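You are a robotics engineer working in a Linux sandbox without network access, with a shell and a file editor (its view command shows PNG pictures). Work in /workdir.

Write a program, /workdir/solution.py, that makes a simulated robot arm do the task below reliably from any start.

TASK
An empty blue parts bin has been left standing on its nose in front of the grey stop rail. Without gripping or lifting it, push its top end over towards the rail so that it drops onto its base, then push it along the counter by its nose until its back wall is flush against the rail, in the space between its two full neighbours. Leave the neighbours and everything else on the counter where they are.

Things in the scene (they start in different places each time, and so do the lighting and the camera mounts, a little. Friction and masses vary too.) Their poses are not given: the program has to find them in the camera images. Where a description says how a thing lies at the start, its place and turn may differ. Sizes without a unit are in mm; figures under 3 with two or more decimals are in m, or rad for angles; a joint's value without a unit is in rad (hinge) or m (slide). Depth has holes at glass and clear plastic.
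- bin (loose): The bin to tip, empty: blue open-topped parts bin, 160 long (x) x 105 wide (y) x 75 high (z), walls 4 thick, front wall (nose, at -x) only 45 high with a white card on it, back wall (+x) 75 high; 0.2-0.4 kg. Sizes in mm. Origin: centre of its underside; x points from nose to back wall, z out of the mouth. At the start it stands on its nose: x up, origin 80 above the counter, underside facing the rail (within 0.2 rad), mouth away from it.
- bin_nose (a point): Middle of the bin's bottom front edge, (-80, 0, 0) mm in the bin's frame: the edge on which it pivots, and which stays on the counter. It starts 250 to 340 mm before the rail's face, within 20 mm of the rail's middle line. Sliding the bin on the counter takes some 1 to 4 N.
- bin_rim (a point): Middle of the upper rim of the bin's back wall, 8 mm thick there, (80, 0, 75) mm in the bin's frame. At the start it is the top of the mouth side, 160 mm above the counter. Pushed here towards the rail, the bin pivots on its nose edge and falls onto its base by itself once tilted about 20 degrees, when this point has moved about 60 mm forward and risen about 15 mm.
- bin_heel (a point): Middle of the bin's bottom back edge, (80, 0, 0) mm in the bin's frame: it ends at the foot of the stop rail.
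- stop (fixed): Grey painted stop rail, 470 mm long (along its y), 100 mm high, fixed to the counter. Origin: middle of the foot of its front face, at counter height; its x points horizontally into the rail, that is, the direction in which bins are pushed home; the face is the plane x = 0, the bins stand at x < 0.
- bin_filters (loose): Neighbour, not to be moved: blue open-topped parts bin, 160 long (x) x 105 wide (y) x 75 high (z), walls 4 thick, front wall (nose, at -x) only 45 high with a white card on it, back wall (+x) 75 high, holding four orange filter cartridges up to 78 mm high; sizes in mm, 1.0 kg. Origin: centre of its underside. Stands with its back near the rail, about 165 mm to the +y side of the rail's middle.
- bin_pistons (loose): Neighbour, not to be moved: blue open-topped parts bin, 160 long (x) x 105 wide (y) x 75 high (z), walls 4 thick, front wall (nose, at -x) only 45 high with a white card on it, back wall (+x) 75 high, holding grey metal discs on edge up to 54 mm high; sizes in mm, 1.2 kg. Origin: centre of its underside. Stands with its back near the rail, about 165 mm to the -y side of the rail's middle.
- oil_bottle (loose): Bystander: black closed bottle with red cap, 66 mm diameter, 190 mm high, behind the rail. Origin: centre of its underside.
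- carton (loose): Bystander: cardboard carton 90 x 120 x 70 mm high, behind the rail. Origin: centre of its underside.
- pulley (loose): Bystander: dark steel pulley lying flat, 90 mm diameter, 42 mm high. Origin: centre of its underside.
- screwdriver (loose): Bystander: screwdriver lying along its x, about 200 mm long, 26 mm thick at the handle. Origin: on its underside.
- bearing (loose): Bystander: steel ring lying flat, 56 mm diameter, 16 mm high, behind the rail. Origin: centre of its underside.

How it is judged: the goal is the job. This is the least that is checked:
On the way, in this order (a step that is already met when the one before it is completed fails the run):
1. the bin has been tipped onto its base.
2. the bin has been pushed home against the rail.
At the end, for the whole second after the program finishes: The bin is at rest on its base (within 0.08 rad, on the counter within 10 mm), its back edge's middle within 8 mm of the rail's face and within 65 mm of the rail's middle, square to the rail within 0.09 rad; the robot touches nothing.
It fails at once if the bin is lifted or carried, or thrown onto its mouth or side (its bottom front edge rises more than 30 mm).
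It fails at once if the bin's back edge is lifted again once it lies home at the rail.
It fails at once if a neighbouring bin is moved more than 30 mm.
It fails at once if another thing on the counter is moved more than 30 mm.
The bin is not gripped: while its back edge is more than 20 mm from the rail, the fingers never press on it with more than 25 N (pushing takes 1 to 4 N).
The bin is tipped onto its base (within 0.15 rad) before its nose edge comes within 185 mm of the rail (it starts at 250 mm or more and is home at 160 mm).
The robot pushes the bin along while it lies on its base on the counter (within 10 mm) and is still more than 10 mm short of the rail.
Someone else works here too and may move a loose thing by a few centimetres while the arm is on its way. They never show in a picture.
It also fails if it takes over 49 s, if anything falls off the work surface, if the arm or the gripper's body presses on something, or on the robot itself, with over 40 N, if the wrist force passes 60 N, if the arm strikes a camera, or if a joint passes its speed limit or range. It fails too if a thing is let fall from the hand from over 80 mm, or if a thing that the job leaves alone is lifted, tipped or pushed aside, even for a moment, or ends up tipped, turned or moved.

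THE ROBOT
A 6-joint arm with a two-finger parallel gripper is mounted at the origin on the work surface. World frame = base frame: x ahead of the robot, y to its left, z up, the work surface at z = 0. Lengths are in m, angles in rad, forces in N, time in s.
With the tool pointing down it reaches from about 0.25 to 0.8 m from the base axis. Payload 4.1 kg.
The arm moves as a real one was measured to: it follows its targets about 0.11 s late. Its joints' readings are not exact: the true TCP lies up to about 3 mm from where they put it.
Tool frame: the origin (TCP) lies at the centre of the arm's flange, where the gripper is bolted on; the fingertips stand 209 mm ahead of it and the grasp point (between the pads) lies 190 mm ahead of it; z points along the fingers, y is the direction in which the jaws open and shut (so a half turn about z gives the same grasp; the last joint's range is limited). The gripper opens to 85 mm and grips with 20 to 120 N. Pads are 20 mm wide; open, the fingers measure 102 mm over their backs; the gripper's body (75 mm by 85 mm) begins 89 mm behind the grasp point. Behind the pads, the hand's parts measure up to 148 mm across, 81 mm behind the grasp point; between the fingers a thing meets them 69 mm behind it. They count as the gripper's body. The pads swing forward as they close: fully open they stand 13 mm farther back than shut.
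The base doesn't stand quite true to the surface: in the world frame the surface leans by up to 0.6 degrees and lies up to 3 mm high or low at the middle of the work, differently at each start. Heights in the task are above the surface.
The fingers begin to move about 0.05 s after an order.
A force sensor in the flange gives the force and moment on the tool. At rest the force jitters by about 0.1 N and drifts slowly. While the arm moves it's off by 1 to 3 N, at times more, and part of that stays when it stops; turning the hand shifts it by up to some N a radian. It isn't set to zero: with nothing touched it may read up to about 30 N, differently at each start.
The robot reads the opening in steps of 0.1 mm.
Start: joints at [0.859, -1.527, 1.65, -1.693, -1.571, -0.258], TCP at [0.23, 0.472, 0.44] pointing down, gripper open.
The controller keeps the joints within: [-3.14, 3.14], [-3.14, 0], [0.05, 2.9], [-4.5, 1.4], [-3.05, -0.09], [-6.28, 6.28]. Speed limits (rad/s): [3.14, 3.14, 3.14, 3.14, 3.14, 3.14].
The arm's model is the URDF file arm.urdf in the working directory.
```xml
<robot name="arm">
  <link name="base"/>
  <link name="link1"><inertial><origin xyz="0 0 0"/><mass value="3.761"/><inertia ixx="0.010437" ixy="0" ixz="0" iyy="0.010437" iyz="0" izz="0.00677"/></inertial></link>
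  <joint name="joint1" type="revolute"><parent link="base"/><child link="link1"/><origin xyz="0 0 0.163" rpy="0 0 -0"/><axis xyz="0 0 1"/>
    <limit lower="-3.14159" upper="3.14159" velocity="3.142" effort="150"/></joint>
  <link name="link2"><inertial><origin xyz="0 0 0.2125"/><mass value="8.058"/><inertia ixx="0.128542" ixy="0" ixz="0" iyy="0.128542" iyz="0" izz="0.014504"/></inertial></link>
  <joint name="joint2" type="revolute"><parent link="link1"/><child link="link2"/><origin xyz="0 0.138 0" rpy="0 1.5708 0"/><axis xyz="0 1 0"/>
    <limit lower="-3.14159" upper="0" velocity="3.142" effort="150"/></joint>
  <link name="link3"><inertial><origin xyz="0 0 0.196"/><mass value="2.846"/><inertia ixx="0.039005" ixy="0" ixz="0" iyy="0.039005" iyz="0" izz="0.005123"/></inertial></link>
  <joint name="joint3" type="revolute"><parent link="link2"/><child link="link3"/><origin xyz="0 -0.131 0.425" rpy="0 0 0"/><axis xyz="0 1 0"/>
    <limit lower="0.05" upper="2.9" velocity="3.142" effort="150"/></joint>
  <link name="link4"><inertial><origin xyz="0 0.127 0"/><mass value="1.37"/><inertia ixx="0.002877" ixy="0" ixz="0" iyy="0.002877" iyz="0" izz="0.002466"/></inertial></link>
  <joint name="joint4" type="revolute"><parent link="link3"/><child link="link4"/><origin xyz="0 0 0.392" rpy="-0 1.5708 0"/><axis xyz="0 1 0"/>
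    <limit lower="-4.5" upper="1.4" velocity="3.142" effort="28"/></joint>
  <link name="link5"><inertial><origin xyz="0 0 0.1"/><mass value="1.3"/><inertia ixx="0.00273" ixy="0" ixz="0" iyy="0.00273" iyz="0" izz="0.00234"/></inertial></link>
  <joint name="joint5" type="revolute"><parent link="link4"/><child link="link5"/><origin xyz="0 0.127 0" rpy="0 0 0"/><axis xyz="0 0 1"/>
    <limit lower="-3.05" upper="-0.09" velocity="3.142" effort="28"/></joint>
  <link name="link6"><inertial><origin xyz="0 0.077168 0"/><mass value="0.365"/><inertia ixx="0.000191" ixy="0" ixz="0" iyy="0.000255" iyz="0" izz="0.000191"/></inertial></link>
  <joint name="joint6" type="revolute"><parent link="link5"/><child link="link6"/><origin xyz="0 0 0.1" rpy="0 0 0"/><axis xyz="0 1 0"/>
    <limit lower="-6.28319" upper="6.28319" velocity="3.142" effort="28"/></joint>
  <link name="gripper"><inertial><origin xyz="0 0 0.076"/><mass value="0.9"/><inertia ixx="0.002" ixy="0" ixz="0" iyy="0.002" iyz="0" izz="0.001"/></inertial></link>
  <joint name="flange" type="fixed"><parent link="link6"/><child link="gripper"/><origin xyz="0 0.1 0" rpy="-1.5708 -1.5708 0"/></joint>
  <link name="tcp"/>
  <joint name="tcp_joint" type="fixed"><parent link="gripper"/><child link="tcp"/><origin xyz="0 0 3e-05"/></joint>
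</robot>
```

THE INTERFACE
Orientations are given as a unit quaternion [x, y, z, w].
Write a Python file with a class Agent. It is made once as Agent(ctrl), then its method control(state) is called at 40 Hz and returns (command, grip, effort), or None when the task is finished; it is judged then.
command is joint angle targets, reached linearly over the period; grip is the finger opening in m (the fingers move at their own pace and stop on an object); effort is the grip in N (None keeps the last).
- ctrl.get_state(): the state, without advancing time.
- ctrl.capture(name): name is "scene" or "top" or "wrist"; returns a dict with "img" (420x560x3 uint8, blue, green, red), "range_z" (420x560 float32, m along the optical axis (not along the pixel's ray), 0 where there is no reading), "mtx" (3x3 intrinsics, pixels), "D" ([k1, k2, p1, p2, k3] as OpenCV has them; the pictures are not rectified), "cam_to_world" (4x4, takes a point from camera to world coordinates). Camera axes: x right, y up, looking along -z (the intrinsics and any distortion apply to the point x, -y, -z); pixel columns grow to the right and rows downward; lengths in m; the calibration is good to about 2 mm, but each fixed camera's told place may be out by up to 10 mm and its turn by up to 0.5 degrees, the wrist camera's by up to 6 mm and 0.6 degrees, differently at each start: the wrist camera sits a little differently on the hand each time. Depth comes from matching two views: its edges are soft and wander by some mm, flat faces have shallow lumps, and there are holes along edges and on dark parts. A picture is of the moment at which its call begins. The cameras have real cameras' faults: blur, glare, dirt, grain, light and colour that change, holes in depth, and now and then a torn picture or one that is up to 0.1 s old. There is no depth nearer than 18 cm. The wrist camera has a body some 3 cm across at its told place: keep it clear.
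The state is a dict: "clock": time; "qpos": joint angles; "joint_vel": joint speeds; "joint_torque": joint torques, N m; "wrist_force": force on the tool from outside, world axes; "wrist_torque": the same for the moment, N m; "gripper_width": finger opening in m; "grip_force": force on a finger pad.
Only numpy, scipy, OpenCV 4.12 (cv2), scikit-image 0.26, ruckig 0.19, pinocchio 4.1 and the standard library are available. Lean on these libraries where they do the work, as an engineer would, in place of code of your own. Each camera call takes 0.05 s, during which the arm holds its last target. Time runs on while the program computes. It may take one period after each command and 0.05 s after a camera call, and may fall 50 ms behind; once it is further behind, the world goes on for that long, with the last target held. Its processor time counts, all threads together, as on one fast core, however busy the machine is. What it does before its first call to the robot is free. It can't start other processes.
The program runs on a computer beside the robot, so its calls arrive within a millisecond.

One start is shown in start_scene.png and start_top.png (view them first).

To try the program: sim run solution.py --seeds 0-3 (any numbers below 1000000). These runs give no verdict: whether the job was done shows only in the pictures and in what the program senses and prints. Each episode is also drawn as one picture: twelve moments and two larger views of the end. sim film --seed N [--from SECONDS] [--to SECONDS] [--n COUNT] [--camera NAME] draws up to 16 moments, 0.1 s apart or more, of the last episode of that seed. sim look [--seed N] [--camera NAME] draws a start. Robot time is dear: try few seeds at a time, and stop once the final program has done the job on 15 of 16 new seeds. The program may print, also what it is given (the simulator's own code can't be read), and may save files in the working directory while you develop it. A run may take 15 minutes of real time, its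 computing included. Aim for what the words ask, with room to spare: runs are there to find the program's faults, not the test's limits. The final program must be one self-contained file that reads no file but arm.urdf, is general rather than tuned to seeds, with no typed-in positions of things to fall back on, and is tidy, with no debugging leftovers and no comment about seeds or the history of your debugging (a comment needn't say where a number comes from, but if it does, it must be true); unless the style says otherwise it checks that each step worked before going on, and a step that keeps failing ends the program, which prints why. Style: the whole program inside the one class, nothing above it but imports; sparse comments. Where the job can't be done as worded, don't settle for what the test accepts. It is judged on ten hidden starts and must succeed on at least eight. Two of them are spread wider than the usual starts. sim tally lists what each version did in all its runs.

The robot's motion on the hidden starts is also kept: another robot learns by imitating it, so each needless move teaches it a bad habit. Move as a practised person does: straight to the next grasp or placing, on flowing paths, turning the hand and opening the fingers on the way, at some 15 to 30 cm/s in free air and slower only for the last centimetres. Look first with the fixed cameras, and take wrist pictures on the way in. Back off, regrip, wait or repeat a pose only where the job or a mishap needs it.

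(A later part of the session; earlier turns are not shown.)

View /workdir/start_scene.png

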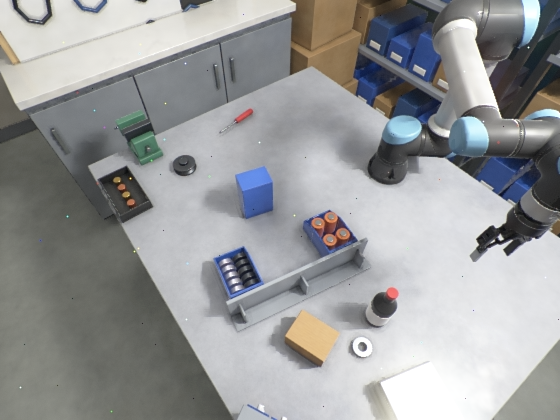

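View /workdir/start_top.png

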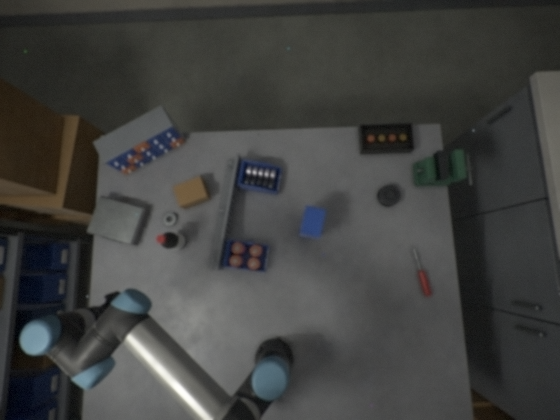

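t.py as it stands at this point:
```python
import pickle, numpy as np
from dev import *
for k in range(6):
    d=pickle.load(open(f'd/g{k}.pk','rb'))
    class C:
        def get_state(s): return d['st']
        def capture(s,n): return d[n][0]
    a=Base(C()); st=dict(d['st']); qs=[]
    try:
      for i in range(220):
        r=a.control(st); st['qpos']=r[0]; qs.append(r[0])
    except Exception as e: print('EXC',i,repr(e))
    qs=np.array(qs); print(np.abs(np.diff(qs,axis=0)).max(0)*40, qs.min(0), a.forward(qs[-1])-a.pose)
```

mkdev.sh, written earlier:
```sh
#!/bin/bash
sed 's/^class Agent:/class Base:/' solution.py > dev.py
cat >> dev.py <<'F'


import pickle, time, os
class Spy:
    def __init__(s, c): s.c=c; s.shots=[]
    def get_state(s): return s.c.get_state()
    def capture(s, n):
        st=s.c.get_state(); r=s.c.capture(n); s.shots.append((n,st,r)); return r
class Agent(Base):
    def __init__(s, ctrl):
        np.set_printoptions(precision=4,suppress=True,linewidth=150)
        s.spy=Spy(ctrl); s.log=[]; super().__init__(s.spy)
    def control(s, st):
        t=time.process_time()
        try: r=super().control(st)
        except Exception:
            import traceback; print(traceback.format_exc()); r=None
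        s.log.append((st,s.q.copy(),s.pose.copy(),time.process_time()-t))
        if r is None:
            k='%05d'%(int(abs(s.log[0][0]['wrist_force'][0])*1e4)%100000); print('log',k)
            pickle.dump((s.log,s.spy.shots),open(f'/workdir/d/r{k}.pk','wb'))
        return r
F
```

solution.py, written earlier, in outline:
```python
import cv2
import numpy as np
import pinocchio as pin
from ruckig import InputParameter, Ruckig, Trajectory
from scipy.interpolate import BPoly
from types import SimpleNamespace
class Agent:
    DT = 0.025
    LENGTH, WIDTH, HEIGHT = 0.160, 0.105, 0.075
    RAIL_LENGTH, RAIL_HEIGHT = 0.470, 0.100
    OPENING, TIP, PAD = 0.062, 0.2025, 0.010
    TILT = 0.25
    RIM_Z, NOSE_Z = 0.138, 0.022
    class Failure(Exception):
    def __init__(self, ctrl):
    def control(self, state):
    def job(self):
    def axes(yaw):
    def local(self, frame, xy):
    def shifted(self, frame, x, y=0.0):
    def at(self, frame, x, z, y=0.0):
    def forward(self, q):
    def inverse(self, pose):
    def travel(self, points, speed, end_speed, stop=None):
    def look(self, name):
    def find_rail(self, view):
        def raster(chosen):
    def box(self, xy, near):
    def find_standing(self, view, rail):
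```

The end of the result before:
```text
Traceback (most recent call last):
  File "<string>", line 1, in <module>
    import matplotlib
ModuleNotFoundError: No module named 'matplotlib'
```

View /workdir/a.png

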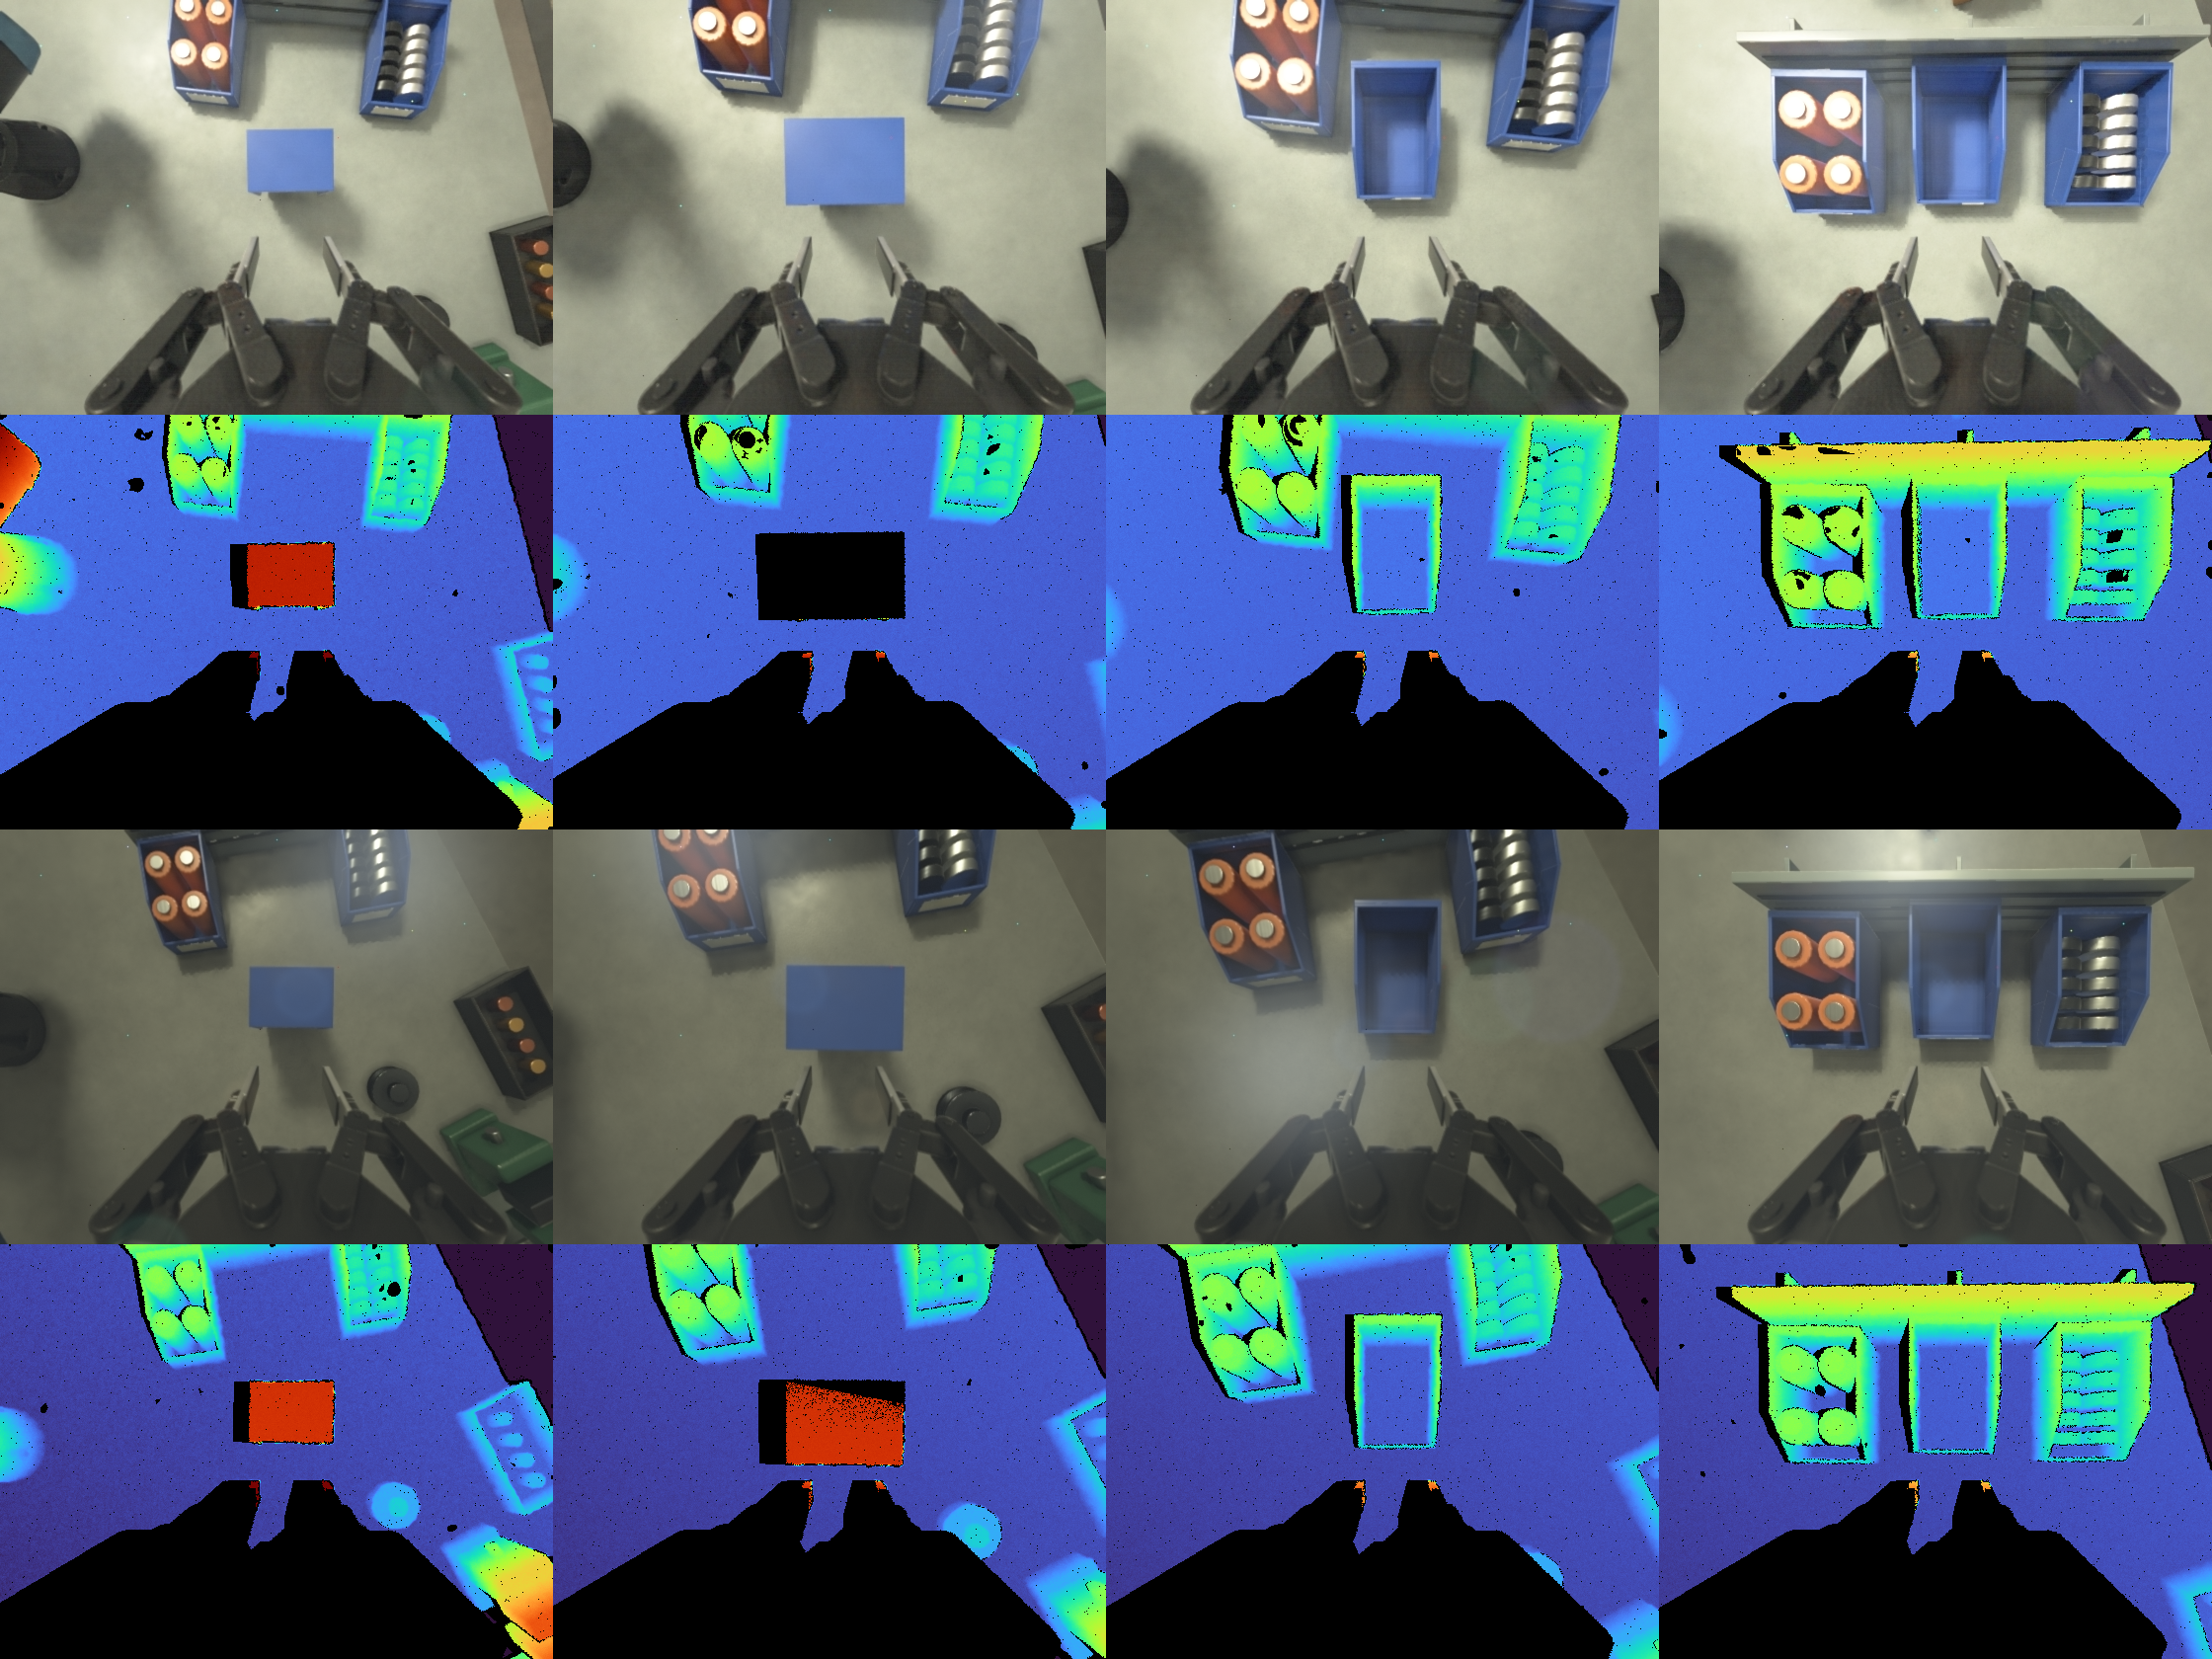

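```bash
cd /workdir; cat > l.py <<'E'
import pickle,sys,cv2,numpy as np
from solution import Agent
np.set_printoptions(precision=1,suppress=True,linewidth=170)
a=Agent(None); rows=[]
for k in sys.argv[1:]:
    log,shots=pickle.load(open(f'd/r{k}.pk','rb'))
    t=np.array([l[0]['clock'] for l in log]); P=np.array([a.forward(l[0]['qpos']) for l in log]); F=np.array([l[0]['wrist_force'] for l in log]); F=F-F[0]
    v=np.linalg.norm(np.gradient(P[:,:3],t,axis=0),axis=1)
    im=np.full((400,1600,3),255,np.uint8)
    X=t*1600/max(t[-1],12)
    for g in range(-15,20,5): cv2.line(im,(0,200-g*12),(1600,200-g*12),(220,220,220))
    for s in range(int(t[-1])+1): cv2.putText(im,str(s),(int(s*1600/max(t[-1],12)),395),0,.4,(0,0,0))
    u=np.c_[np.cos(P[:,3]),np.sin(P[:,3])]
    for y,c in [(200-(F[:,:2]*u).sum(1)*12,(0,0,255)),(200-(F[:,1]*u[:,0]-F[:,0]*u[:,1])*12,(0,160,0)),(200-F[:,2]*12,(255,0,0)),(380-v*1200,(0,0,0)),(380-P[:,2]*1200,(200,0,200))]:
        cv2.polylines(im,[np.c_[X,y].astype(np.int32)],False,c,1,cv2.LINE_AA)
    for n,s,c in shots: cv2.putText(im,n[0],(int(s['clock']*1600/max(t[-1],12)),12),0,.5,(0,0,0))
    rows.append(im); print(k,[(round(l[0]['clock'],2),round(l[3],3)) for l in log if l[3]>.012])
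cv2.imwrite('a.png',np.vstack(rows))
E
python l.py 83159 23956 06214
```

View /workdir/a.png

```text
83159 [(0.0, 0.573), (3.35, 0.158), (4.15, 0.065), (6.15, 0.11), (10.78, 0.207)]
23956 [(0.0, 0.681), (3.77, 0.198), (4.58, 0.06), (6.58, 0.111), (11.1, 0.16)]
06214 [(0.0, 0.587), (3.7, 0.229), (4.5, 0.059), (6.5, 0.127), (10.8, 0.12)]
```

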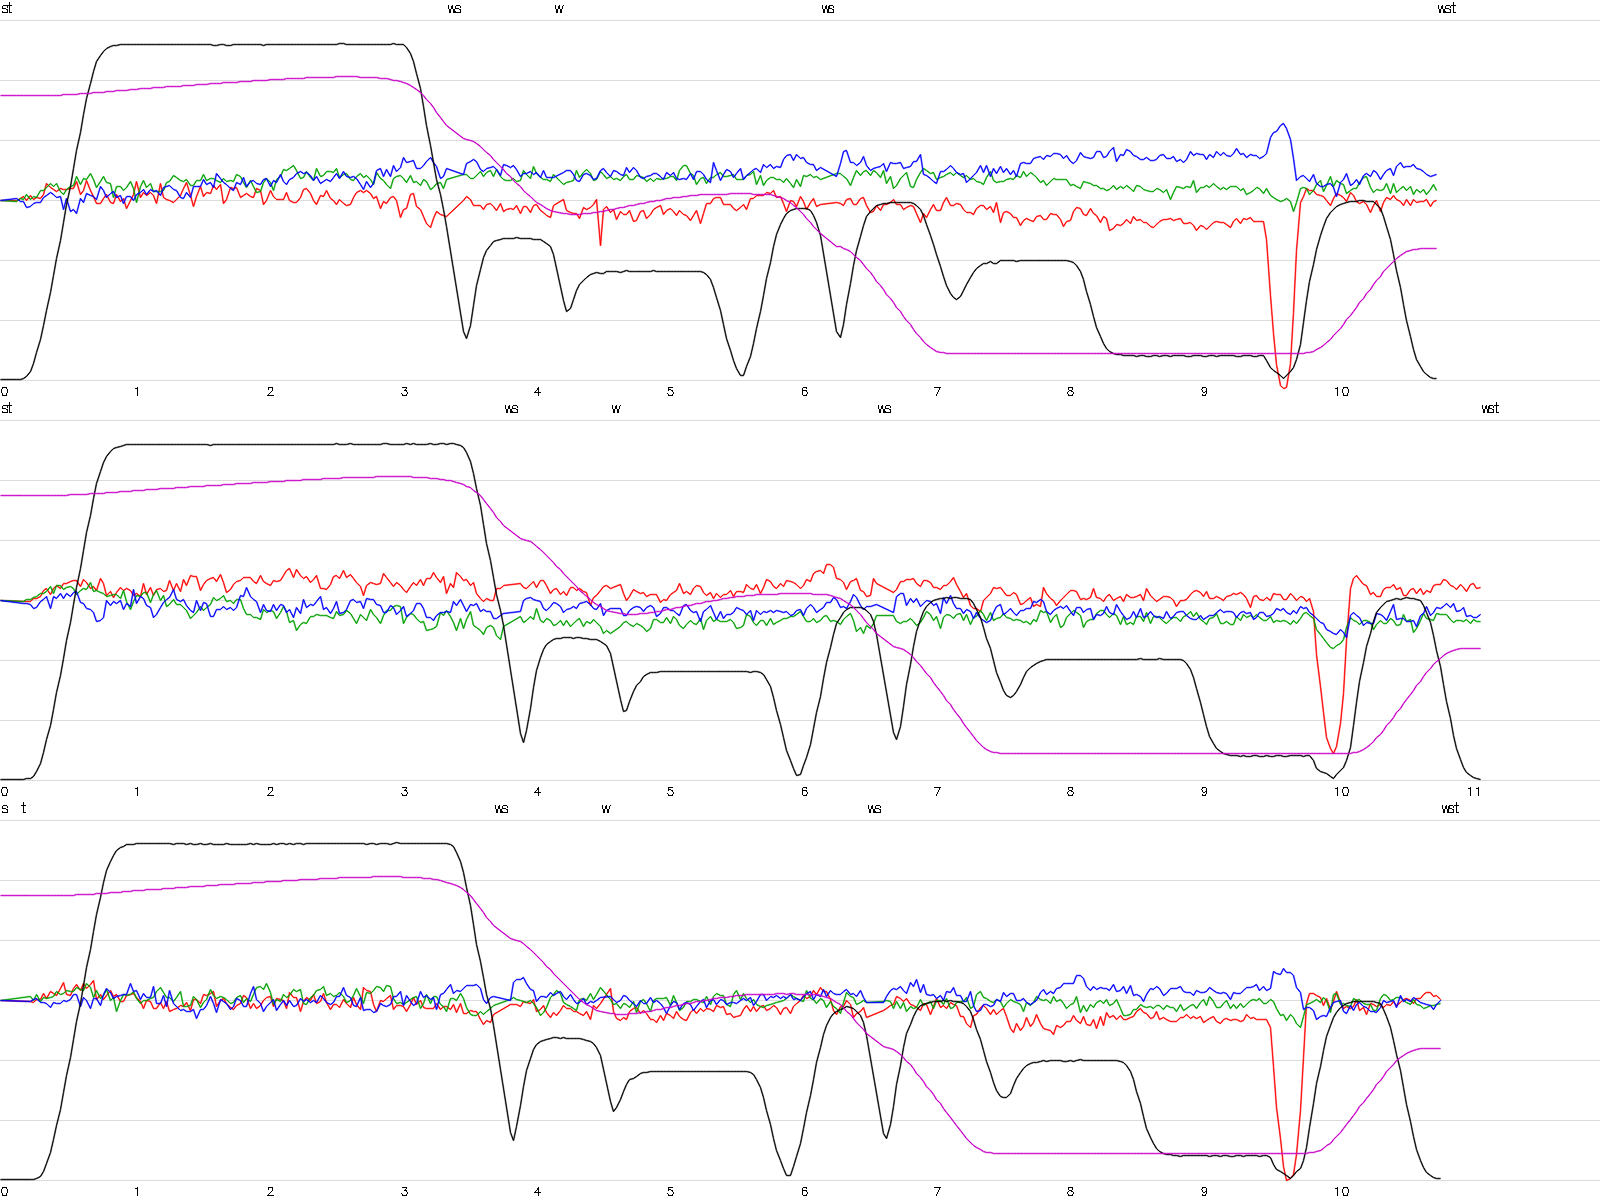

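```bash
cd /workdir; cat > solution.py <<'E'
from collections import deque
from types import SimpleNamespace

import cv2
import numpy as np
import pinocchio as pin
from ruckig import InputParameter, Ruckig, Trajectory
from scipy.interpolate import BPoly
from scipy.optimize import least_squares


class Agent:
    """Tips the bin onto its base and pushes it home, with two spread fingers.

    A frame is (x, y, yaw) on the counter, its x towards the rail. The bin's frame lies on
    its nose edge, the rail's on its face. A pose is (x, y, z, yaw, tilt) of the point
    between the fingertips; a positive tilt puts them ahead of the wrist.
    """

    DT = 0.025
    TRIES = 3
    LENGTH, WIDTH, HEIGHT, WALL = 0.160, 0.105, 0.075, 0.004
    RAIL_LENGTH, RAIL_HEIGHT, RAIL_THICKNESS = 0.470, 0.100, 0.015
    OPENING, FINGER_LENGTH, HALF_PAD = 0.062, 0.2025, 0.010
    RIM_X = -HEIGHT - HALF_PAD
    HOVER_X = RIM_X - 0.055
    HOVER_Z, RIM_Z, LOOK_Z, NOSE_Z = 0.195, 0.138, 0.115, 0.022
    CELL = 0.004

    class Failure(Exception):
        """The job can't go on."""

    class Mishap(Failure):
        """A step went wrong and may be tried again."""

    def __init__(self, ctrl):
        self.ctrl = ctrl
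        self.model = pin.buildModelFromUrdf("arm.urdf")
        self.data = self.model.createData()
        self.flange = self.model.getFrameId("tcp")
        self.forces = deque(maxlen=6)
        self.rays = {}
        self.speed = 0.0
        self.late = False
        self.script = self.job()

    def control(self, state):
        self.state = state
        self.forces.append(np.array(state["wrist_force"]))
        try:
            next(self.script)
        except StopIteration:
            return None
        except self.Failure as why:
            print("Stopped:", why)
            return None
        return self.q, self.OPENING, 20.0

    # The job

    def job(self):
        self.halt()
        self.survey()
        self.tilt = self.choose_tilt()
        yield from self.attempt("tipping the bin", self.tip, self.leave_rim)
        yield from self.attempt("pushing the bin home", self.push, self.leave_nose)

    def attempt(self, name, step, recover):
        for _ in range(self.TRIES):
            try:
                return (yield from step())
            except self.Mishap as why:
                print(f"Mishap in {name}: {why}")
                yield from recover()
        raise self.Failure(f"{name} failed {self.TRIES} times")

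    def survey(self):
        found = []
        for _ in range(self.TRIES):
            for camera in ("scene", "top"):
                try:
                    view = self.look(camera)
                    rail = self.find_rail(view)
                    found.append((rail, self.find_standing(view, self.shifted(rail, -0.3))))
                except self.Mishap as why:
                    print(f"In the {camera} picture, {why}")
            if found and np.ptp(found, axis=0)[:, :2].max() < 0.045:
                self.rail, self.bin = np.mean(found, axis=0)
                return
            found.clear()
        raise self.Failure("the fixed cameras don't show the rail and the standing bin clearly")

    def choose_tilt(self):
        # Tilting keeps the knuckles off the bin and lets the camera see ahead, but costs reach.
        for self.tilt in (0.25, 0.17, 0.09, 0.0):
            try:
                q = self.q
                for pose in np.linspace(self.pose, self.at(self.bin, self.HOVER_X, 0.25), 8):
                    q = self.inverse(pose, q)
                if q[2] > 0.4:
                    break
            except self.Failure:
                continue
        return self.tilt

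    def tip(self):
        hover = self.at(self.bin, self.HOVER_X, self.HOVER_Z)
        above = self.at(self.bin, self.HOVER_X, self.HOVER_Z + 0.075)
        if np.linalg.norm(hover[:2] - self.pose[:2]) > 0.15:
            midway = np.r_[(self.pose[:2] + hover[:2]) / 2, above[2:]]
            yield from self.travel([midway, above, above, hover], 0.28, 0.14, picture=True)
        self.bin = self.see(self.find_standing, self.bin)
        self.check_landing(self.view)

        start, rise = self.RIM_X, self.RIM_Z + 0.017
        yield from self.travel([np.r_[self.pose[:2], self.RIM_Z + 0.02, self.pose[3:]],
                                self.at(self.bin, start - 0.045, self.RIM_Z),
                                self.at(self.bin, start - 0.008, self.RIM_Z)], 0.15, 0.09)
        yield from self.travel([self.at(self.bin, start + 0.005, self.RIM_Z),
                                self.at(self.bin, start + 0.04, rise),
                                self.at(self.bin, start + 0.083, rise)], 0.11, 0.0)
        yield from self.travel([self.at(self.bin, -0.045, rise),
                                self.at(self.bin, -0.045, self.LOOK_Z)], 0.15, 0.13, picture=True)
        self.bin = self.see(self.find_lying, self.bin)

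    def leave_rim(self):
        if self.pose[2] < self.HOVER_Z:
            back = self.at(self.bin, self.HOVER_X - 0.02, self.pose[2])
            yield from self.travel([back, back, self.at(self.bin, self.HOVER_X, 0.22)], 0.15, 0.0, limit=np.inf)
        yield from self.settle()

    def push(self):
        face_seen = self.refine_rail(self.view)
        x, y = self.local(self.rail, self.bin[:2])
        skew = self.bin[2] - self.rail[2]
        margin = 0.011 if face_seen else 0.022
        run = -self.LENGTH - margin - x
        # Pushed more slantwise than this, the bin would turn off the fingers.
        slant = (self.gap_middle(self.view) - y) / max(run, 0.01)
        slant = np.clip(np.clip(slant, skew - 0.25, skew + 0.25), -0.2, 0.2)
        y += slant * max(run, 0.0)
        home = -self.LENGTH - self.HALF_PAD

        steer = run > 0.015
        yield from self.travel([np.r_[self.pose[:2], self.NOSE_Z + 0.02, self.pose[3:]],
                                self.at(self.bin, -0.05, self.NOSE_Z),
                                self.at(self.bin, -self.HALF_PAD - 0.005, self.NOSE_Z)],
                               0.17, 0.07 if steer else 0.02)
        if steer:
            yield from self.travel([self.at(self.bin, -self.HALF_PAD + 0.15 * run, self.NOSE_Z),
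                                    self.at(self.rail, home - margin - 0.2 * run, self.NOSE_Z, y),
                                    self.at(self.rail, home - margin, self.NOSE_Z, y)], 0.12, 0.02, limit=10.0)
        try:
            yield from self.travel([self.at(self.rail, home + margin, self.NOSE_Z, y)], 0.02, 0.0, limit=6.0)
        except self.Mishap:
            pass  # The bin has met the rail, if the picture agrees.
        self.bin = self.shifted(self.rail, -self.LENGTH, y)
        yield from self.withdraw()
        self.see(self.check_home, self.bin)

    def withdraw(self):
        hand = self.pose[[0, 1, 3]]
        yield from self.travel([self.at(hand, -0.03, self.pose[2]), self.at(hand, -0.03, self.LOOK_Z)],
                               0.17, 0.0, limit=np.inf)
        yield from self.settle()

    def leave_nose(self):
        if self.pose[2] < self.LOOK_Z - 0.005:
            yield from self.withdraw()
        try:
            self.bin = self.see(self.find_lying, self.shifted(self.pose[[0, 1, 3]], 0.04))
        except self.Mishap as why:
            raise self.Failure(why)

    # Motion

    @staticmethod
    def axes(yaw):
        return np.array([[np.cos(yaw), np.sin(yaw)], [-np.sin(yaw), np.cos(yaw)]])

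    def local(self, frame, xy):
        return (xy - frame[:2]) @ self.axes(frame[2]).T

    def shifted(self, frame, x, y=0.0):
        return np.r_[frame[:2] + np.array([x, y]) @ self.axes(frame[2]), frame[2]]

    def at(self, frame, x, z, y=0.0):
        return np.r_[self.shifted(frame, x, y)[:2], z, frame[2], self.tilt]

    def forward(self, q):
        pin.framesForwardKinematics(self.model, self.data, q)
        flange = self.data.oMf[self.flange]
        R = flange.rotation
        tips = flange.translation + self.FINGER_LENGTH * R[:, 2]
        return np.r_[tips, np.arctan2(R[0, 1], -R[1, 1]), np.arcsin(R[2, 0])]

    def inverse(self, pose, q):
        R = pin.rpy.rpyToMatrix(np.pi, -pose[4], pose[3])
        goal = pin.SE3(R, pose[:3] - self.FINGER_LENGTH * R[:, 2])
        for _ in range(30):
            pin.framesForwardKinematics(self.model, self.data, q)
            error = pin.log6(self.data.oMf[self.flange].actInv(goal)).vector
            if np.linalg.norm(error) < 1e-5 and q[2] > 0.1:
                return q
            J = pin.computeFrameJacobian(self.model, self.data, q, self.flange)
            q = q + J.T @ np.linalg.solve(J @ J.T + 1e-5 * np.eye(6), error)
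        raise self.Failure("the bin is out of reach")

    def halt(self):
        self.q = np.array(self.state["qpos"], float)
        self.pose, self.speed = self.forward(self.q), 0.0

    def settle(self):
        for _ in range(5):
            yield
        self.view = None

    def travel(self, points, speed, end_speed, limit=12.0, picture=False):
        """Follow a Bezier curve from the present pose; stop if the force changes by over limit."""
        curve = BPoly(np.array([self.pose, *points])[:, None], [0, 1])
        u = np.linspace(0, 1, 300)
        s = np.r_[0, np.cumsum(np.linalg.norm(np.diff(curve(u)[:, :3], axis=0), axis=1))]
        plan, timing = InputParameter(1), Trajectory(1)
        plan.current_velocity, plan.max_velocity = [self.speed], [speed]
        plan.target_position, plan.target_velocity = [s[-1]], [end_speed]
        plan.max_acceleration, plan.max_jerk = [0.7], [7.0]
        Ruckig(1).calculate(plan, timing)
        times = list(np.linspace(0, timing.duration, max(4, round(timing.duration / self.DT)) + 1)[1:])
        # A picture holds the target for two periods: gain one before it and one after.
        if self.late:
            del times[0]
        if picture:
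            del times[-2]
        self.late = picture
        rest = np.mean(self.forces, axis=0)
        for t in times:
            if np.linalg.norm(self.forces[-1] - rest) > limit:
                self.halt()
                raise self.Mishap("the hand met resistance")
            (done,), (self.speed,), _ = timing.at_time(t)
            self.pose = curve(np.interp(done, s, u))
            self.q = self.inverse(self.pose, self.q)
            yield

    # Seeing

    def see(self, find, near):
        for left in reversed(range(self.TRIES)):
            try:
                self.view = self.look("wrist")
                return find(self.view, near)
            except self.Mishap:
                self.speed, self.late = 0.0, False
                if not left:
                    raise

    def look(self, camera):
        """The points that stand above the counter, with z measured from it, and their blueness."""
        shot = self.ctrl.capture(camera)
        step = 2 if camera == "wrist" else 1
        depth, image = shot["range_z"][::step, ::step], shot["img"][::step, ::step]
        if camera not in self.rays:
            pixels = np.indices(depth.shape, np.float32)[::-1].reshape(2, -1).T * step
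            n = cv2.undistortPoints(pixels[:, None].copy(), shot["mtx"], np.asarray(shot["D"], float))[:, 0]
            self.rays[camera] = np.c_[n[:, 0], -n[:, 1], -np.ones(len(n))].astype(np.float32)
        T = np.asarray(shot["cam_to_world"], np.float32)
        p = (self.rays[camera] * depth.reshape(-1, 1)) @ T[:3, :3].T + T[:3, 3]
        keep = (depth.ravel() > 0) & (p[:, 0] > 0.15) & (p[:, 0] ** 2 + p[:, 1] ** 2 < 1.1)
        keep = np.flatnonzero(keep & (p[:, 2] > -0.05) & (p[:, 2] < 0.21))
        some = p[keep[::23]]
        A, plane = np.c_[some[:, :2], np.ones(len(some))], np.zeros(3)
        for band in (0.04, 0.015, 0.008, 0.005):
            flat = np.abs(some[:, 2] - A @ plane) < band
            if flat.sum() < 100:
                raise self.Mishap("the counter can't be made out")
            plane = np.linalg.lstsq(A[flat], some[flat, 2], rcond=None)[0]
        z = (p @ np.float32([-plane[0], -plane[1], 1]) - plane[2])[keep]
        raised = keep[z > 0.015]
        blue, _, red = image.reshape(-1, 3)[raised].T + 5.0
        return SimpleNamespace(xy=p[raised, :2], z=z[z > 0.015], blue=np.log(blue / red))

    def raster(self, xy, half):
        """Occupancy of a square about the origin, and each point's cell in it."""
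        size = round(2 * half / self.CELL)
        cells = tuple(np.clip((xy + half) / self.CELL, 0, size - 1).astype(int).T[::-1])
        grid = np.zeros((size, size), np.uint8)
        grid[cells] = 1
        return grid, cells

    def find_rail(self, view):
        half = 1.1
        crest = view.xy[np.abs(view.z - self.RAIL_HEIGHT) < 0.012]
        taller = cv2.dilate(self.raster(view.xy[view.z > self.RAIL_HEIGHT + 0.025], half)[0], np.ones((9, 9)))
        grid, cells = self.raster(crest, half)
        lines = cv2.HoughLines(np.uint8(grid > taller), 3, 0.01, 40)
        if lines is None:
            raise self.Mishap("the rail can't be found")
        rho, theta = lines[0, 0]
        crest = crest[taller[cells] == 0]
        x, y = self.local(self.shifted(np.array([-half, -half, theta]), rho * self.CELL), crest).T
        along = np.sort(y[np.abs(x) < 0.02])
        first = along[np.argmax(np.searchsorted(along, along + self.RAIL_LENGTH) - np.arange(len(along)))]
        crest = crest[(np.abs(x) < 0.02) & (y > first - 0.02) & (y < first + self.RAIL_LENGTH + 0.02)]
        dx, dy, x0, y0 = cv2.fitLine(crest, cv2.DIST_L2, 0, 1e-4, 1e-4).ravel()
        rail = np.array([x0, y0, np.arctan2(dx, -dy)], float)
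        ends = np.percentile(self.local(rail, crest)[:, 1], [0.5, 99.5])
        if abs(np.ptp(ends) - self.RAIL_LENGTH) > 0.07:
            raise self.Mishap("the rail can't be seen whole")
        rail = self.shifted(rail, 0.0, ends.mean())
        # The blue neighbours mark its front.
        x, y = self.local(rail, view.xy).T
        beside = (np.abs(x) < self.LENGTH) & (np.abs(y) < self.RAIL_LENGTH / 2)
        if np.median(x[beside & (view.blue >= np.percentile(view.blue[beside], 90))]) > 0:
            rail[2] -= np.copysign(np.pi, rail[2])
        return self.shifted(rail, -self.RAIL_THICKNESS / 2)

    def find_standing(self, view, near):
        """The standing bin, from its back wall, which is then its top."""
        half = 0.24
        top = (np.abs(view.z - self.LENGTH) < 0.01) & (np.abs(self.local(near, view.xy)).max(axis=1) < half)
        xy = view.xy[top]
        grid, cells = self.raster(self.local(near, xy), half)
        grid = cv2.morphologyEx(grid, cv2.MORPH_CLOSE, np.ones((3, 3)))
        count, labels = cv2.connectedComponents(cv2.morphologyEx(grid, cv2.MORPH_OPEN, np.ones((3, 3))))
        found = []
        for label in range(1, count):
            part = labels[cells] == label
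            if part.sum() < 100:
                continue
            centre, _, angle = cv2.minAreaRect(xy[part])
            frame = np.r_[centre, near[2] + (np.radians(angle) - near[2] + np.pi / 4) % (np.pi / 2) - np.pi / 4]
            size = np.ptp(self.local(frame, xy[part]), axis=0)
            if np.abs(size - (self.HEIGHT, self.WIDTH)).max() < 0.016:
                found.append((np.median(view.blue[top][part]), frame))
        if not found:
            raise self.Mishap("the standing bin can't be found")
        return self.shifted(max(found, key=lambda f: f[0])[1], self.HEIGHT / 2)

    def wall_distance(self, frame, xy):
        """How far outside the lying bin's inner walls the points are."""
        x, y = self.local(frame, xy).T
        return np.maximum(np.abs(x - self.LENGTH / 2) - self.LENGTH / 2, np.abs(y) - self.WIDTH / 2) + self.WALL

    def find_lying(self, view, near):
        """The bin on its base, from the outline of its walls."""
        half, centre = 0.2, self.shifted(near, self.LENGTH / 2)
        walls = (view.z < self.HEIGHT + 0.012) & (np.abs(self.local(centre, view.xy)).max(axis=1) < half)
        xy, z = view.xy[walls], view.z[walls]
        grid = cv2.GaussianBlur(np.float32(self.raster(self.local(centre, xy), half)[0]), (0, 0), 1.0)
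        corners = np.array([[1, 1], [1, -1], [-1, -1], [-1, 1]]) * (self.LENGTH - self.WALL, self.WIDTH - self.WALL) / 2
        size, reach, best = 60, 15, (-np.inf,)
        edge = (len(grid) - size) // 2 - reach
        for turn in np.linspace(-0.3, 0.3, 13):
            outline = np.int32((corners @ self.axes(turn) / self.CELL + (size - 1) / 2) * 16)
            pattern = cv2.fillPoly(np.zeros((size, size), np.float32), [outline], -0.1, shift=4)
            cv2.polylines(pattern, [outline], True, 1.0, shift=4)
            _, score, _, place = cv2.minMaxLoc(cv2.matchTemplate(grid[edge:-edge, edge:-edge], pattern, cv2.TM_CCORR))
            best = max(best, (score / (pattern > 0).sum(), turn, place))
        score, turn, place = best
        frame = self.shifted(centre, *(np.array(place) - reach) * self.CELL) + (0, 0, turn)
        frame = self.shifted(frame, -self.LENGTH / 2)
        close = np.abs(self.wall_distance(frame, xy)) < 0.009
        back = close & (self.local(frame, xy)[:, 0] > self.LENGTH - 0.015)
        if score < 0.3 or back.sum() < 30 or abs(np.percentile(z[back], 95) - self.HEIGHT) > 0.01:
            raise self.Mishap("the bin isn't seen lying on its base")
        return least_squares(self.wall_distance, frame, args=(xy[close],), loss="cauchy", f_scale=0.002, max_nfev=12).x

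    def check_landing(self, view):
        x, y = self.local(self.bin, view.xy[view.z < self.RAIL_HEIGHT]).T
        if np.sum((x > 0.02) & (x < self.LENGTH - 0.005) & (np.abs(y) < self.WIDTH / 2 - 0.008)) > 25:
            raise self.Failure("something stands where the bin would fall")

    def refine_rail(self, view):
        """Put the rail's frame on its face, if enough of that is in view."""
        x, y = self.local(self.rail, view.xy).T
        face = (np.abs(x) < 0.025) & (np.abs(y) < 0.08) & (view.z < self.RAIL_HEIGHT - 0.005)
        face &= self.wall_distance(self.bin, view.xy) > 0.01
        if face.sum() < 60:
            return False
        self.rail = self.shifted(self.rail, np.median(x[face]))
        return True

    def gap_middle(self, view):
        x, y = self.local(self.rail, view.xy).T
        y = y[(x > -0.22) & (x < -0.03) & (self.wall_distance(self.bin, view.xy) > 0.015)]
        left, right = y[(y > 0.05) & (y < 0.22)], y[(y < -0.05) & (y > -0.22)]
        if min(len(left), len(right)) < 50:
            return 0.0
        return np.clip((np.percentile(left, 3) + np.percentile(right, 97)) / 2, -0.035, 0.035)

    def check_home(self, view, near):
        self.bin = self.find_lying(view, near)
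        if not self.refine_rail(view):
            raise self.Mishap("the rail's face isn't in view")
        x, y = self.local(self.rail, self.shifted(self.bin, self.LENGTH)[:2])
        skew = self.bin[2] - self.rail[2]
        report = f"{-x * 1000:.1f} mm from the rail, {y * 1000:.0f} mm off its middle, {skew:.3f} rad askew"
        if x < -0.005 or abs(y) > 0.06 or abs(skew) > 0.06:
            raise self.Mishap("the bin lies " + report)
        print("The bin is home:", report)
E
./mkdev.sh
cat > t.py <<'E'
import pickle, numpy as np, time, glob, sys
from solution import Agent
np.set_printoptions(precision=4,suppress=True,linewidth=150)
class C:
    def capture(s,n): return s.d[n]
c=C()
for k in range(6):
    d=pickle.load(open(f'd/g{k}.pk','rb'))
    for i in (0,1):
        c.d={n:d[n][i] for n in('scene','top')}
        a=Agent(c); a.state=d['st']; a.halt(); t=time.time(); a.survey(); print(a.rail,a.bin,a.choose_tilt(),round(time.time()-t,3))
for k in ('83159','23956','06214'):
    log,shots=pickle.load(open(f'd/r{k}.pk','rb'))
    c.d={n:s for n,_,s in shots[:2]}; a=Agent(c); a.survey(); print(k,a.rail,a.bin)
    W=[s for n,_,s in shots if n=='wrist']
    c.d['wrist']=W[0]; t=time.time(); a.bin=a.see(a.find_standing,a.bin); a.check_landing(a.view); print(' stand',a.bin,time.time()-t)
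    try: print(a.see(a.find_lying,a.bin))
    except a.Mishap as e: print('  ok:',e)
    c.d['wrist']=W[2]; t=time.time(); b0=a.bin; a.bin=a.see(a.find_lying,a.bin); r0=a.rail; print(' lie',a.local(b0,a.bin[:2]),a.bin[2]-b0[2],a.refine_rail(a.view),a.local(r0,a.rail[:2]),a.gap_middle(a.view),time.time()-t)
    P=np.array([a.local(a.rail,a.forward(l[0]['qpos'])[:2]) for l in log[-100:]]); print(' tipmax',P[P[:,0].argmax()])
    c.d['wrist']=W[3]; r0=a.rail; a.see(a.check_home,a.shifted(a.rail,-.16)); print(a.local(r0,a.rail[:2]))
    x,y=a.local(a.rail,a.view.xy).T; m=(abs(x)<.03)&(abs(y)<.09)&(abs(y)>.08)
    print([ (z,round(1000*np.median(x[(abs(x)<.03)&(abs(y)<.1)&(a.wall_distance(a.bin,a.view.xy)>.01)&(abs(a.view.z-z)<.005)]),1)) for z in (.02,.04,.06,.08,.09)], np.percentile(x[(a.view.z>.097)&(abs(x)<.04)],[2,50,98]))
E
OMP_NUM_THREADS=1 python t.py
```

```text
[0.6241 0.1224 1.3735] [ 0.5621 -0.204   1.217 ] 0.25 0.154
[0.6235 0.1221 1.3763] [ 0.5618 -0.2028  1.2288] 0.25 0.139
[0.6913 0.1646 1.4826] [ 0.6719 -0.1441  1.5057] 0.25 0.164
[0.6892 0.1649 1.4848] [ 0.6726 -0.1451  1.4826] 0.25 0.15
[0.6453 0.0554 1.2301] [ 0.5424 -0.2101  1.0539] 0.25 0.161
[0.649  0.0543 1.2281] [ 0.5435 -0.2089  1.0249] 0.25 0.168
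[0.5806 0.1078 1.2009] [ 0.4711 -0.1347  1.2235] 0.25 0.143
[0.5798 0.1077 1.2062] [ 0.4706 -0.1337  1.2644] 0.25 0.145
[0.6072 0.0314 1.2262] [ 0.5169 -0.235   1.1004] 0.25 0.138
[0.6086 0.0305 1.2208] [ 0.5144 -0.234   1.1102] 0.25 0.099
[0.596  0.119  1.2864] [ 0.5084 -0.2024  1.1109] 0.25 0.145
[0.5937 0.1193 1.2901] [ 0.5095 -0.2017  1.1029] 0.25 0.117
83159 [0.5809 0.1078 1.2006] [ 0.4711 -0.1344  1.2104]
 stand [ 0.4701 -0.1385  1.298 ] 0.015035629272460938
  ok: the bin isn't seen lying on its base
 lie [ 0.0063 -0.0009] 0.007296194257381039 True [-0.0037  0.    ] 0.0004480977659571325 0.06951332092285156
 tipmax [-0.1653  0.0263]
The bin is home: 1.3 mm from the rail, 14 mm off its middle, 0.006 rad askew
[ 0.0012 -0.    ]
[(0.02, np.float64(1.1)), (0.04, np.float64(-0.0)), (0.06, np.float64(-0.7)), (0.08, np.float64(-1.0)), (0.09, np.float64(0.3))] [-0.0042  0.0035  0.0113]
23956 [0.6907 0.1647 1.4838] [ 0.6714 -0.1439  1.5067]
 stand [ 0.6692 -0.1579  1.4718] 0.013004779815673828
  ok: the bin isn't seen lying on its base
 lie [0.0075 0.0007] 0.00692493332181332 False [0. 0.] -0.0016762561924182698 0.0677039623260498
 tipmax [-0.1782 -0.0112]
The bin is home: -0.4 mm from the rail, -5 mm off its middle, 0.004 rad askew
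[-0.0126 -0.    ]
[(0.02, np.float64(0.9)), (0.04, np.float64(0.1)), (0.06, np.float64(-0.2)), (0.08, np.float64(-0.3)), (0.09, np.float64(1.1))] [-0.0019  0.0049  0.0123]
06214 [0.6462 0.0554 1.2285] [ 0.5422 -0.2094  1.0464]
 stand [ 0.5386 -0.2219  1.0416] 0.022667884826660156
  ok: the bin isn't seen lying on its base
 lie [0.0081 0.0006] 0.0219431458832251 True [-0.0106 -0.    ] 0.0016595679986735543 0.16228222846984863
 tipmax [-0.165   0.0124]
The bin is home: -0.1 mm from the rail, 4 mm off its middle, -0.004 rad askew
[0. 0.]
[(0.02, np.float64(0.8)), (0.04, np.float64(0.2)), (0.06, np.float64(-0.3)), (0.08, np.float64(-1.1)), (0.09, np.float64(0.1))] [-0.001   0.0039  0.0107]
```

```bash
cd /workdir; python - <<'E'
s=open('solution.py').read()
def rep(a,b):
    global s
    assert s.count(a)==1,a
    s=s.replace(a,b)
rep("0.470, 0.100, 0.015","0.470, 0.100, 0.012")
rep("self.pose[:2]) > 0.15:","self.pose[:2]) > 0.03:")
rep("""        self.bin = self.see(self.find_standing, self.bin)
""","""        try:
            self.bin = self.see(self.find_standing, self.bin)
        except self.Mishap:
            self.bin = self.see(self.find_lying, self.bin)  # An earlier try may have toppled it.
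            return
""")
rep("""            yield
        self.view = None
""","""            yield
""")
rep("else 0.022","else 0.024")
rep("(view.z < self.HEIGHT + 0.012)","(view.z < self.HEIGHT + 0.004)")
rep("np.linspace(-0.3, 0.3, 13)","np.linspace(-0.28, 0.28, 9)")
rep("""        close = np.abs(self.wall_distance(frame, xy)) < 0.009
""","""        outside = self.wall_distance(frame, xy)
        close = np.abs(outside) < 0.009
        hollow = np.sum(outside < -0.018) < 0.1 * close.sum()
""")
rep("""score < 0.3 or back.sum() < 30 or abs(np.percentile(z[back], 95) - self.HEIGHT) > 0.01:""","""score < 0.3 or not hollow or np.sum(z[back] > self.HEIGHT - 0.015) < 15:""")
rep("""        return least_squares(self.wall_distance, frame, args=(xy[close],), loss="cauchy", f_scale=0.002, max_nfev=12).x
""","""        return least_squares(self.wall_distance, frame, args=(xy[close],), loss="soft_l1", f_scale=0.002,
                             x_scale=(1, 1, 15), xtol=1e-4, max_nfev=8).x
""")
open('solution.py','w').write(s)
E
cat >> t.py <<'E'
import cProfile
c.d['wrist']=W[2]
cProfile.run('for _ in range(10): a.see(a.find_lying,b0)',sort='cumtime')
E
OMP_NUM_THREADS=1 python t.py | sed -n 13,62p | cut -c1-150
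```

```text
83159 [0.5814 0.1092 1.2006] [ 0.4703 -0.1335  1.2341]
 stand [ 0.4693 -0.1386  1.3204] 0.015921831130981445
  ok: the bin isn't seen lying on its base
 lie [ 0.0065 -0.0018] -0.015222316015689241 True [-0.0052  0.    ] 0.00044809776595702844 0.051863670349121094
 tipmax [-0.1653  0.0263]
The bin is home: 1.8 mm from the rail, 14 mm off its middle, 0.005 rad askew
[ 0.0012 -0.    ]
[(0.02, np.float64(1.1)), (0.04, np.float64(-0.0)), (0.06, np.float64(-0.6)), (0.08, np.float64(-1.0)), (0.09, np.float64(0.3))] [-0.0042  0.0035  0.0
23956 [0.6908 0.1662 1.4838] [ 0.6715 -0.1439  1.5045]
 stand [ 0.6692 -0.1579  1.4718] 0.012829780578613281
  ok: the bin isn't seen lying on its base
 lie [0.0073 0.0006] 0.006901675025102527 False [0. 0.] -0.0016732920370687507 0.054541826248168945
 tipmax [-0.1797 -0.0112]
The bin is home: 0.1 mm from the rail, -5 mm off its middle, 0.003 rad askew
[-0.014  0.   ]
[(0.02, np.float64(0.9)), (0.04, np.float64(0.1)), (0.06, np.float64(-0.2)), (0.08, np.float64(-0.4)), (0.09, np.float64(1.0))] [-0.0019  0.0049  0.01
06214 [0.6467 0.0568 1.2285] [ 0.5412 -0.2091  1.0753]
 stand [ 0.5388 -0.222   1.0416] 0.013566017150878906
  ok: the bin isn't seen lying on its base
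 lie [0.008  0.0008] 0.022238509892394953 True [-0.0121 -0.    ] 0.0016595679986734363 0.052019596099853516
 tipmax [-0.165   0.0124]
The bin is home: 0.5 mm from the rail, 4 mm off its middle, -0.004 rad askew
[0. 0.]
[(0.02, np.float64(0.8)), (0.04, np.float64(0.2)), (0.06, np.float64(-0.3)), (0.08, np.float64(-1.1)), (0.09, np.float64(0.1))] [-0.001   0.0039  0.01
         23323 function calls (23273 primitive calls) in 0.532 seconds

   Ordered by: cumulative time

   ncalls  tottime  percall  cumtime  percall filename:lineno(function)
        1    0.000    0.000    0.532    0.532 {built-in method builtins.exec}
        1    0.000    0.000    0.532    0.532 <string>:1(<module>)
       10    0.000    0.000    0.532    0.053 solution.py:250(see)
       10    0.017    0.002    0.477    0.048 solution.py:347(find_lying)
       90    0.364    0.004    0.364    0.004 {matchTemplate}
       10    0.000    0.000    0.064    0.006 _util.py:684(inner)
       10    0.001    0.000    0.064    0.006 least_squares.py:266(least_squares)
       10    0.038    0.004    0.054    0.005 solution.py:260(look)
       10    0.000    0.000    0.052    0.005 trf.py:113(trf)
       10    0.002    0.000    0.052    0.005 trf.py:415(trf_no_bounds)
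       50    0.002    0.000    0.025    0.001 _numdiff.py:278(approx_derivative)
       50    0.000    0.000    0.024    0.000 _differentiable_functions.py:739(jac)
       50    0.000    0.000    0.022    0.000 _differentiable_functions.py:702(_update_jac)
       40    0.001    0.000    0.022    0.001 _differentiable_functions.py:438(__call__)
       50    0.002    0.000    0.016    0.000 _numdiff.py:663(_dense_difference)
      240    0.013    0.000    0.015    0.000 solution.py:185(local)
      210    0.005    0.000    0.015    0.000 solution.py:342(wall_distance)
      200    0.001    0.000    0.014    0.000 _differentiable_functions.py:413(__call__)
      200    0.000    0.000    0.013    0.000 least_squares.py:262(__call__)
      150    0.001    0.000    0.013    0.000 _numdiff.py:871(__call__)
      630    0.011    0.000    0.011    0.000 {method 'reduce' of 'numpy.ufunc' objects}
```

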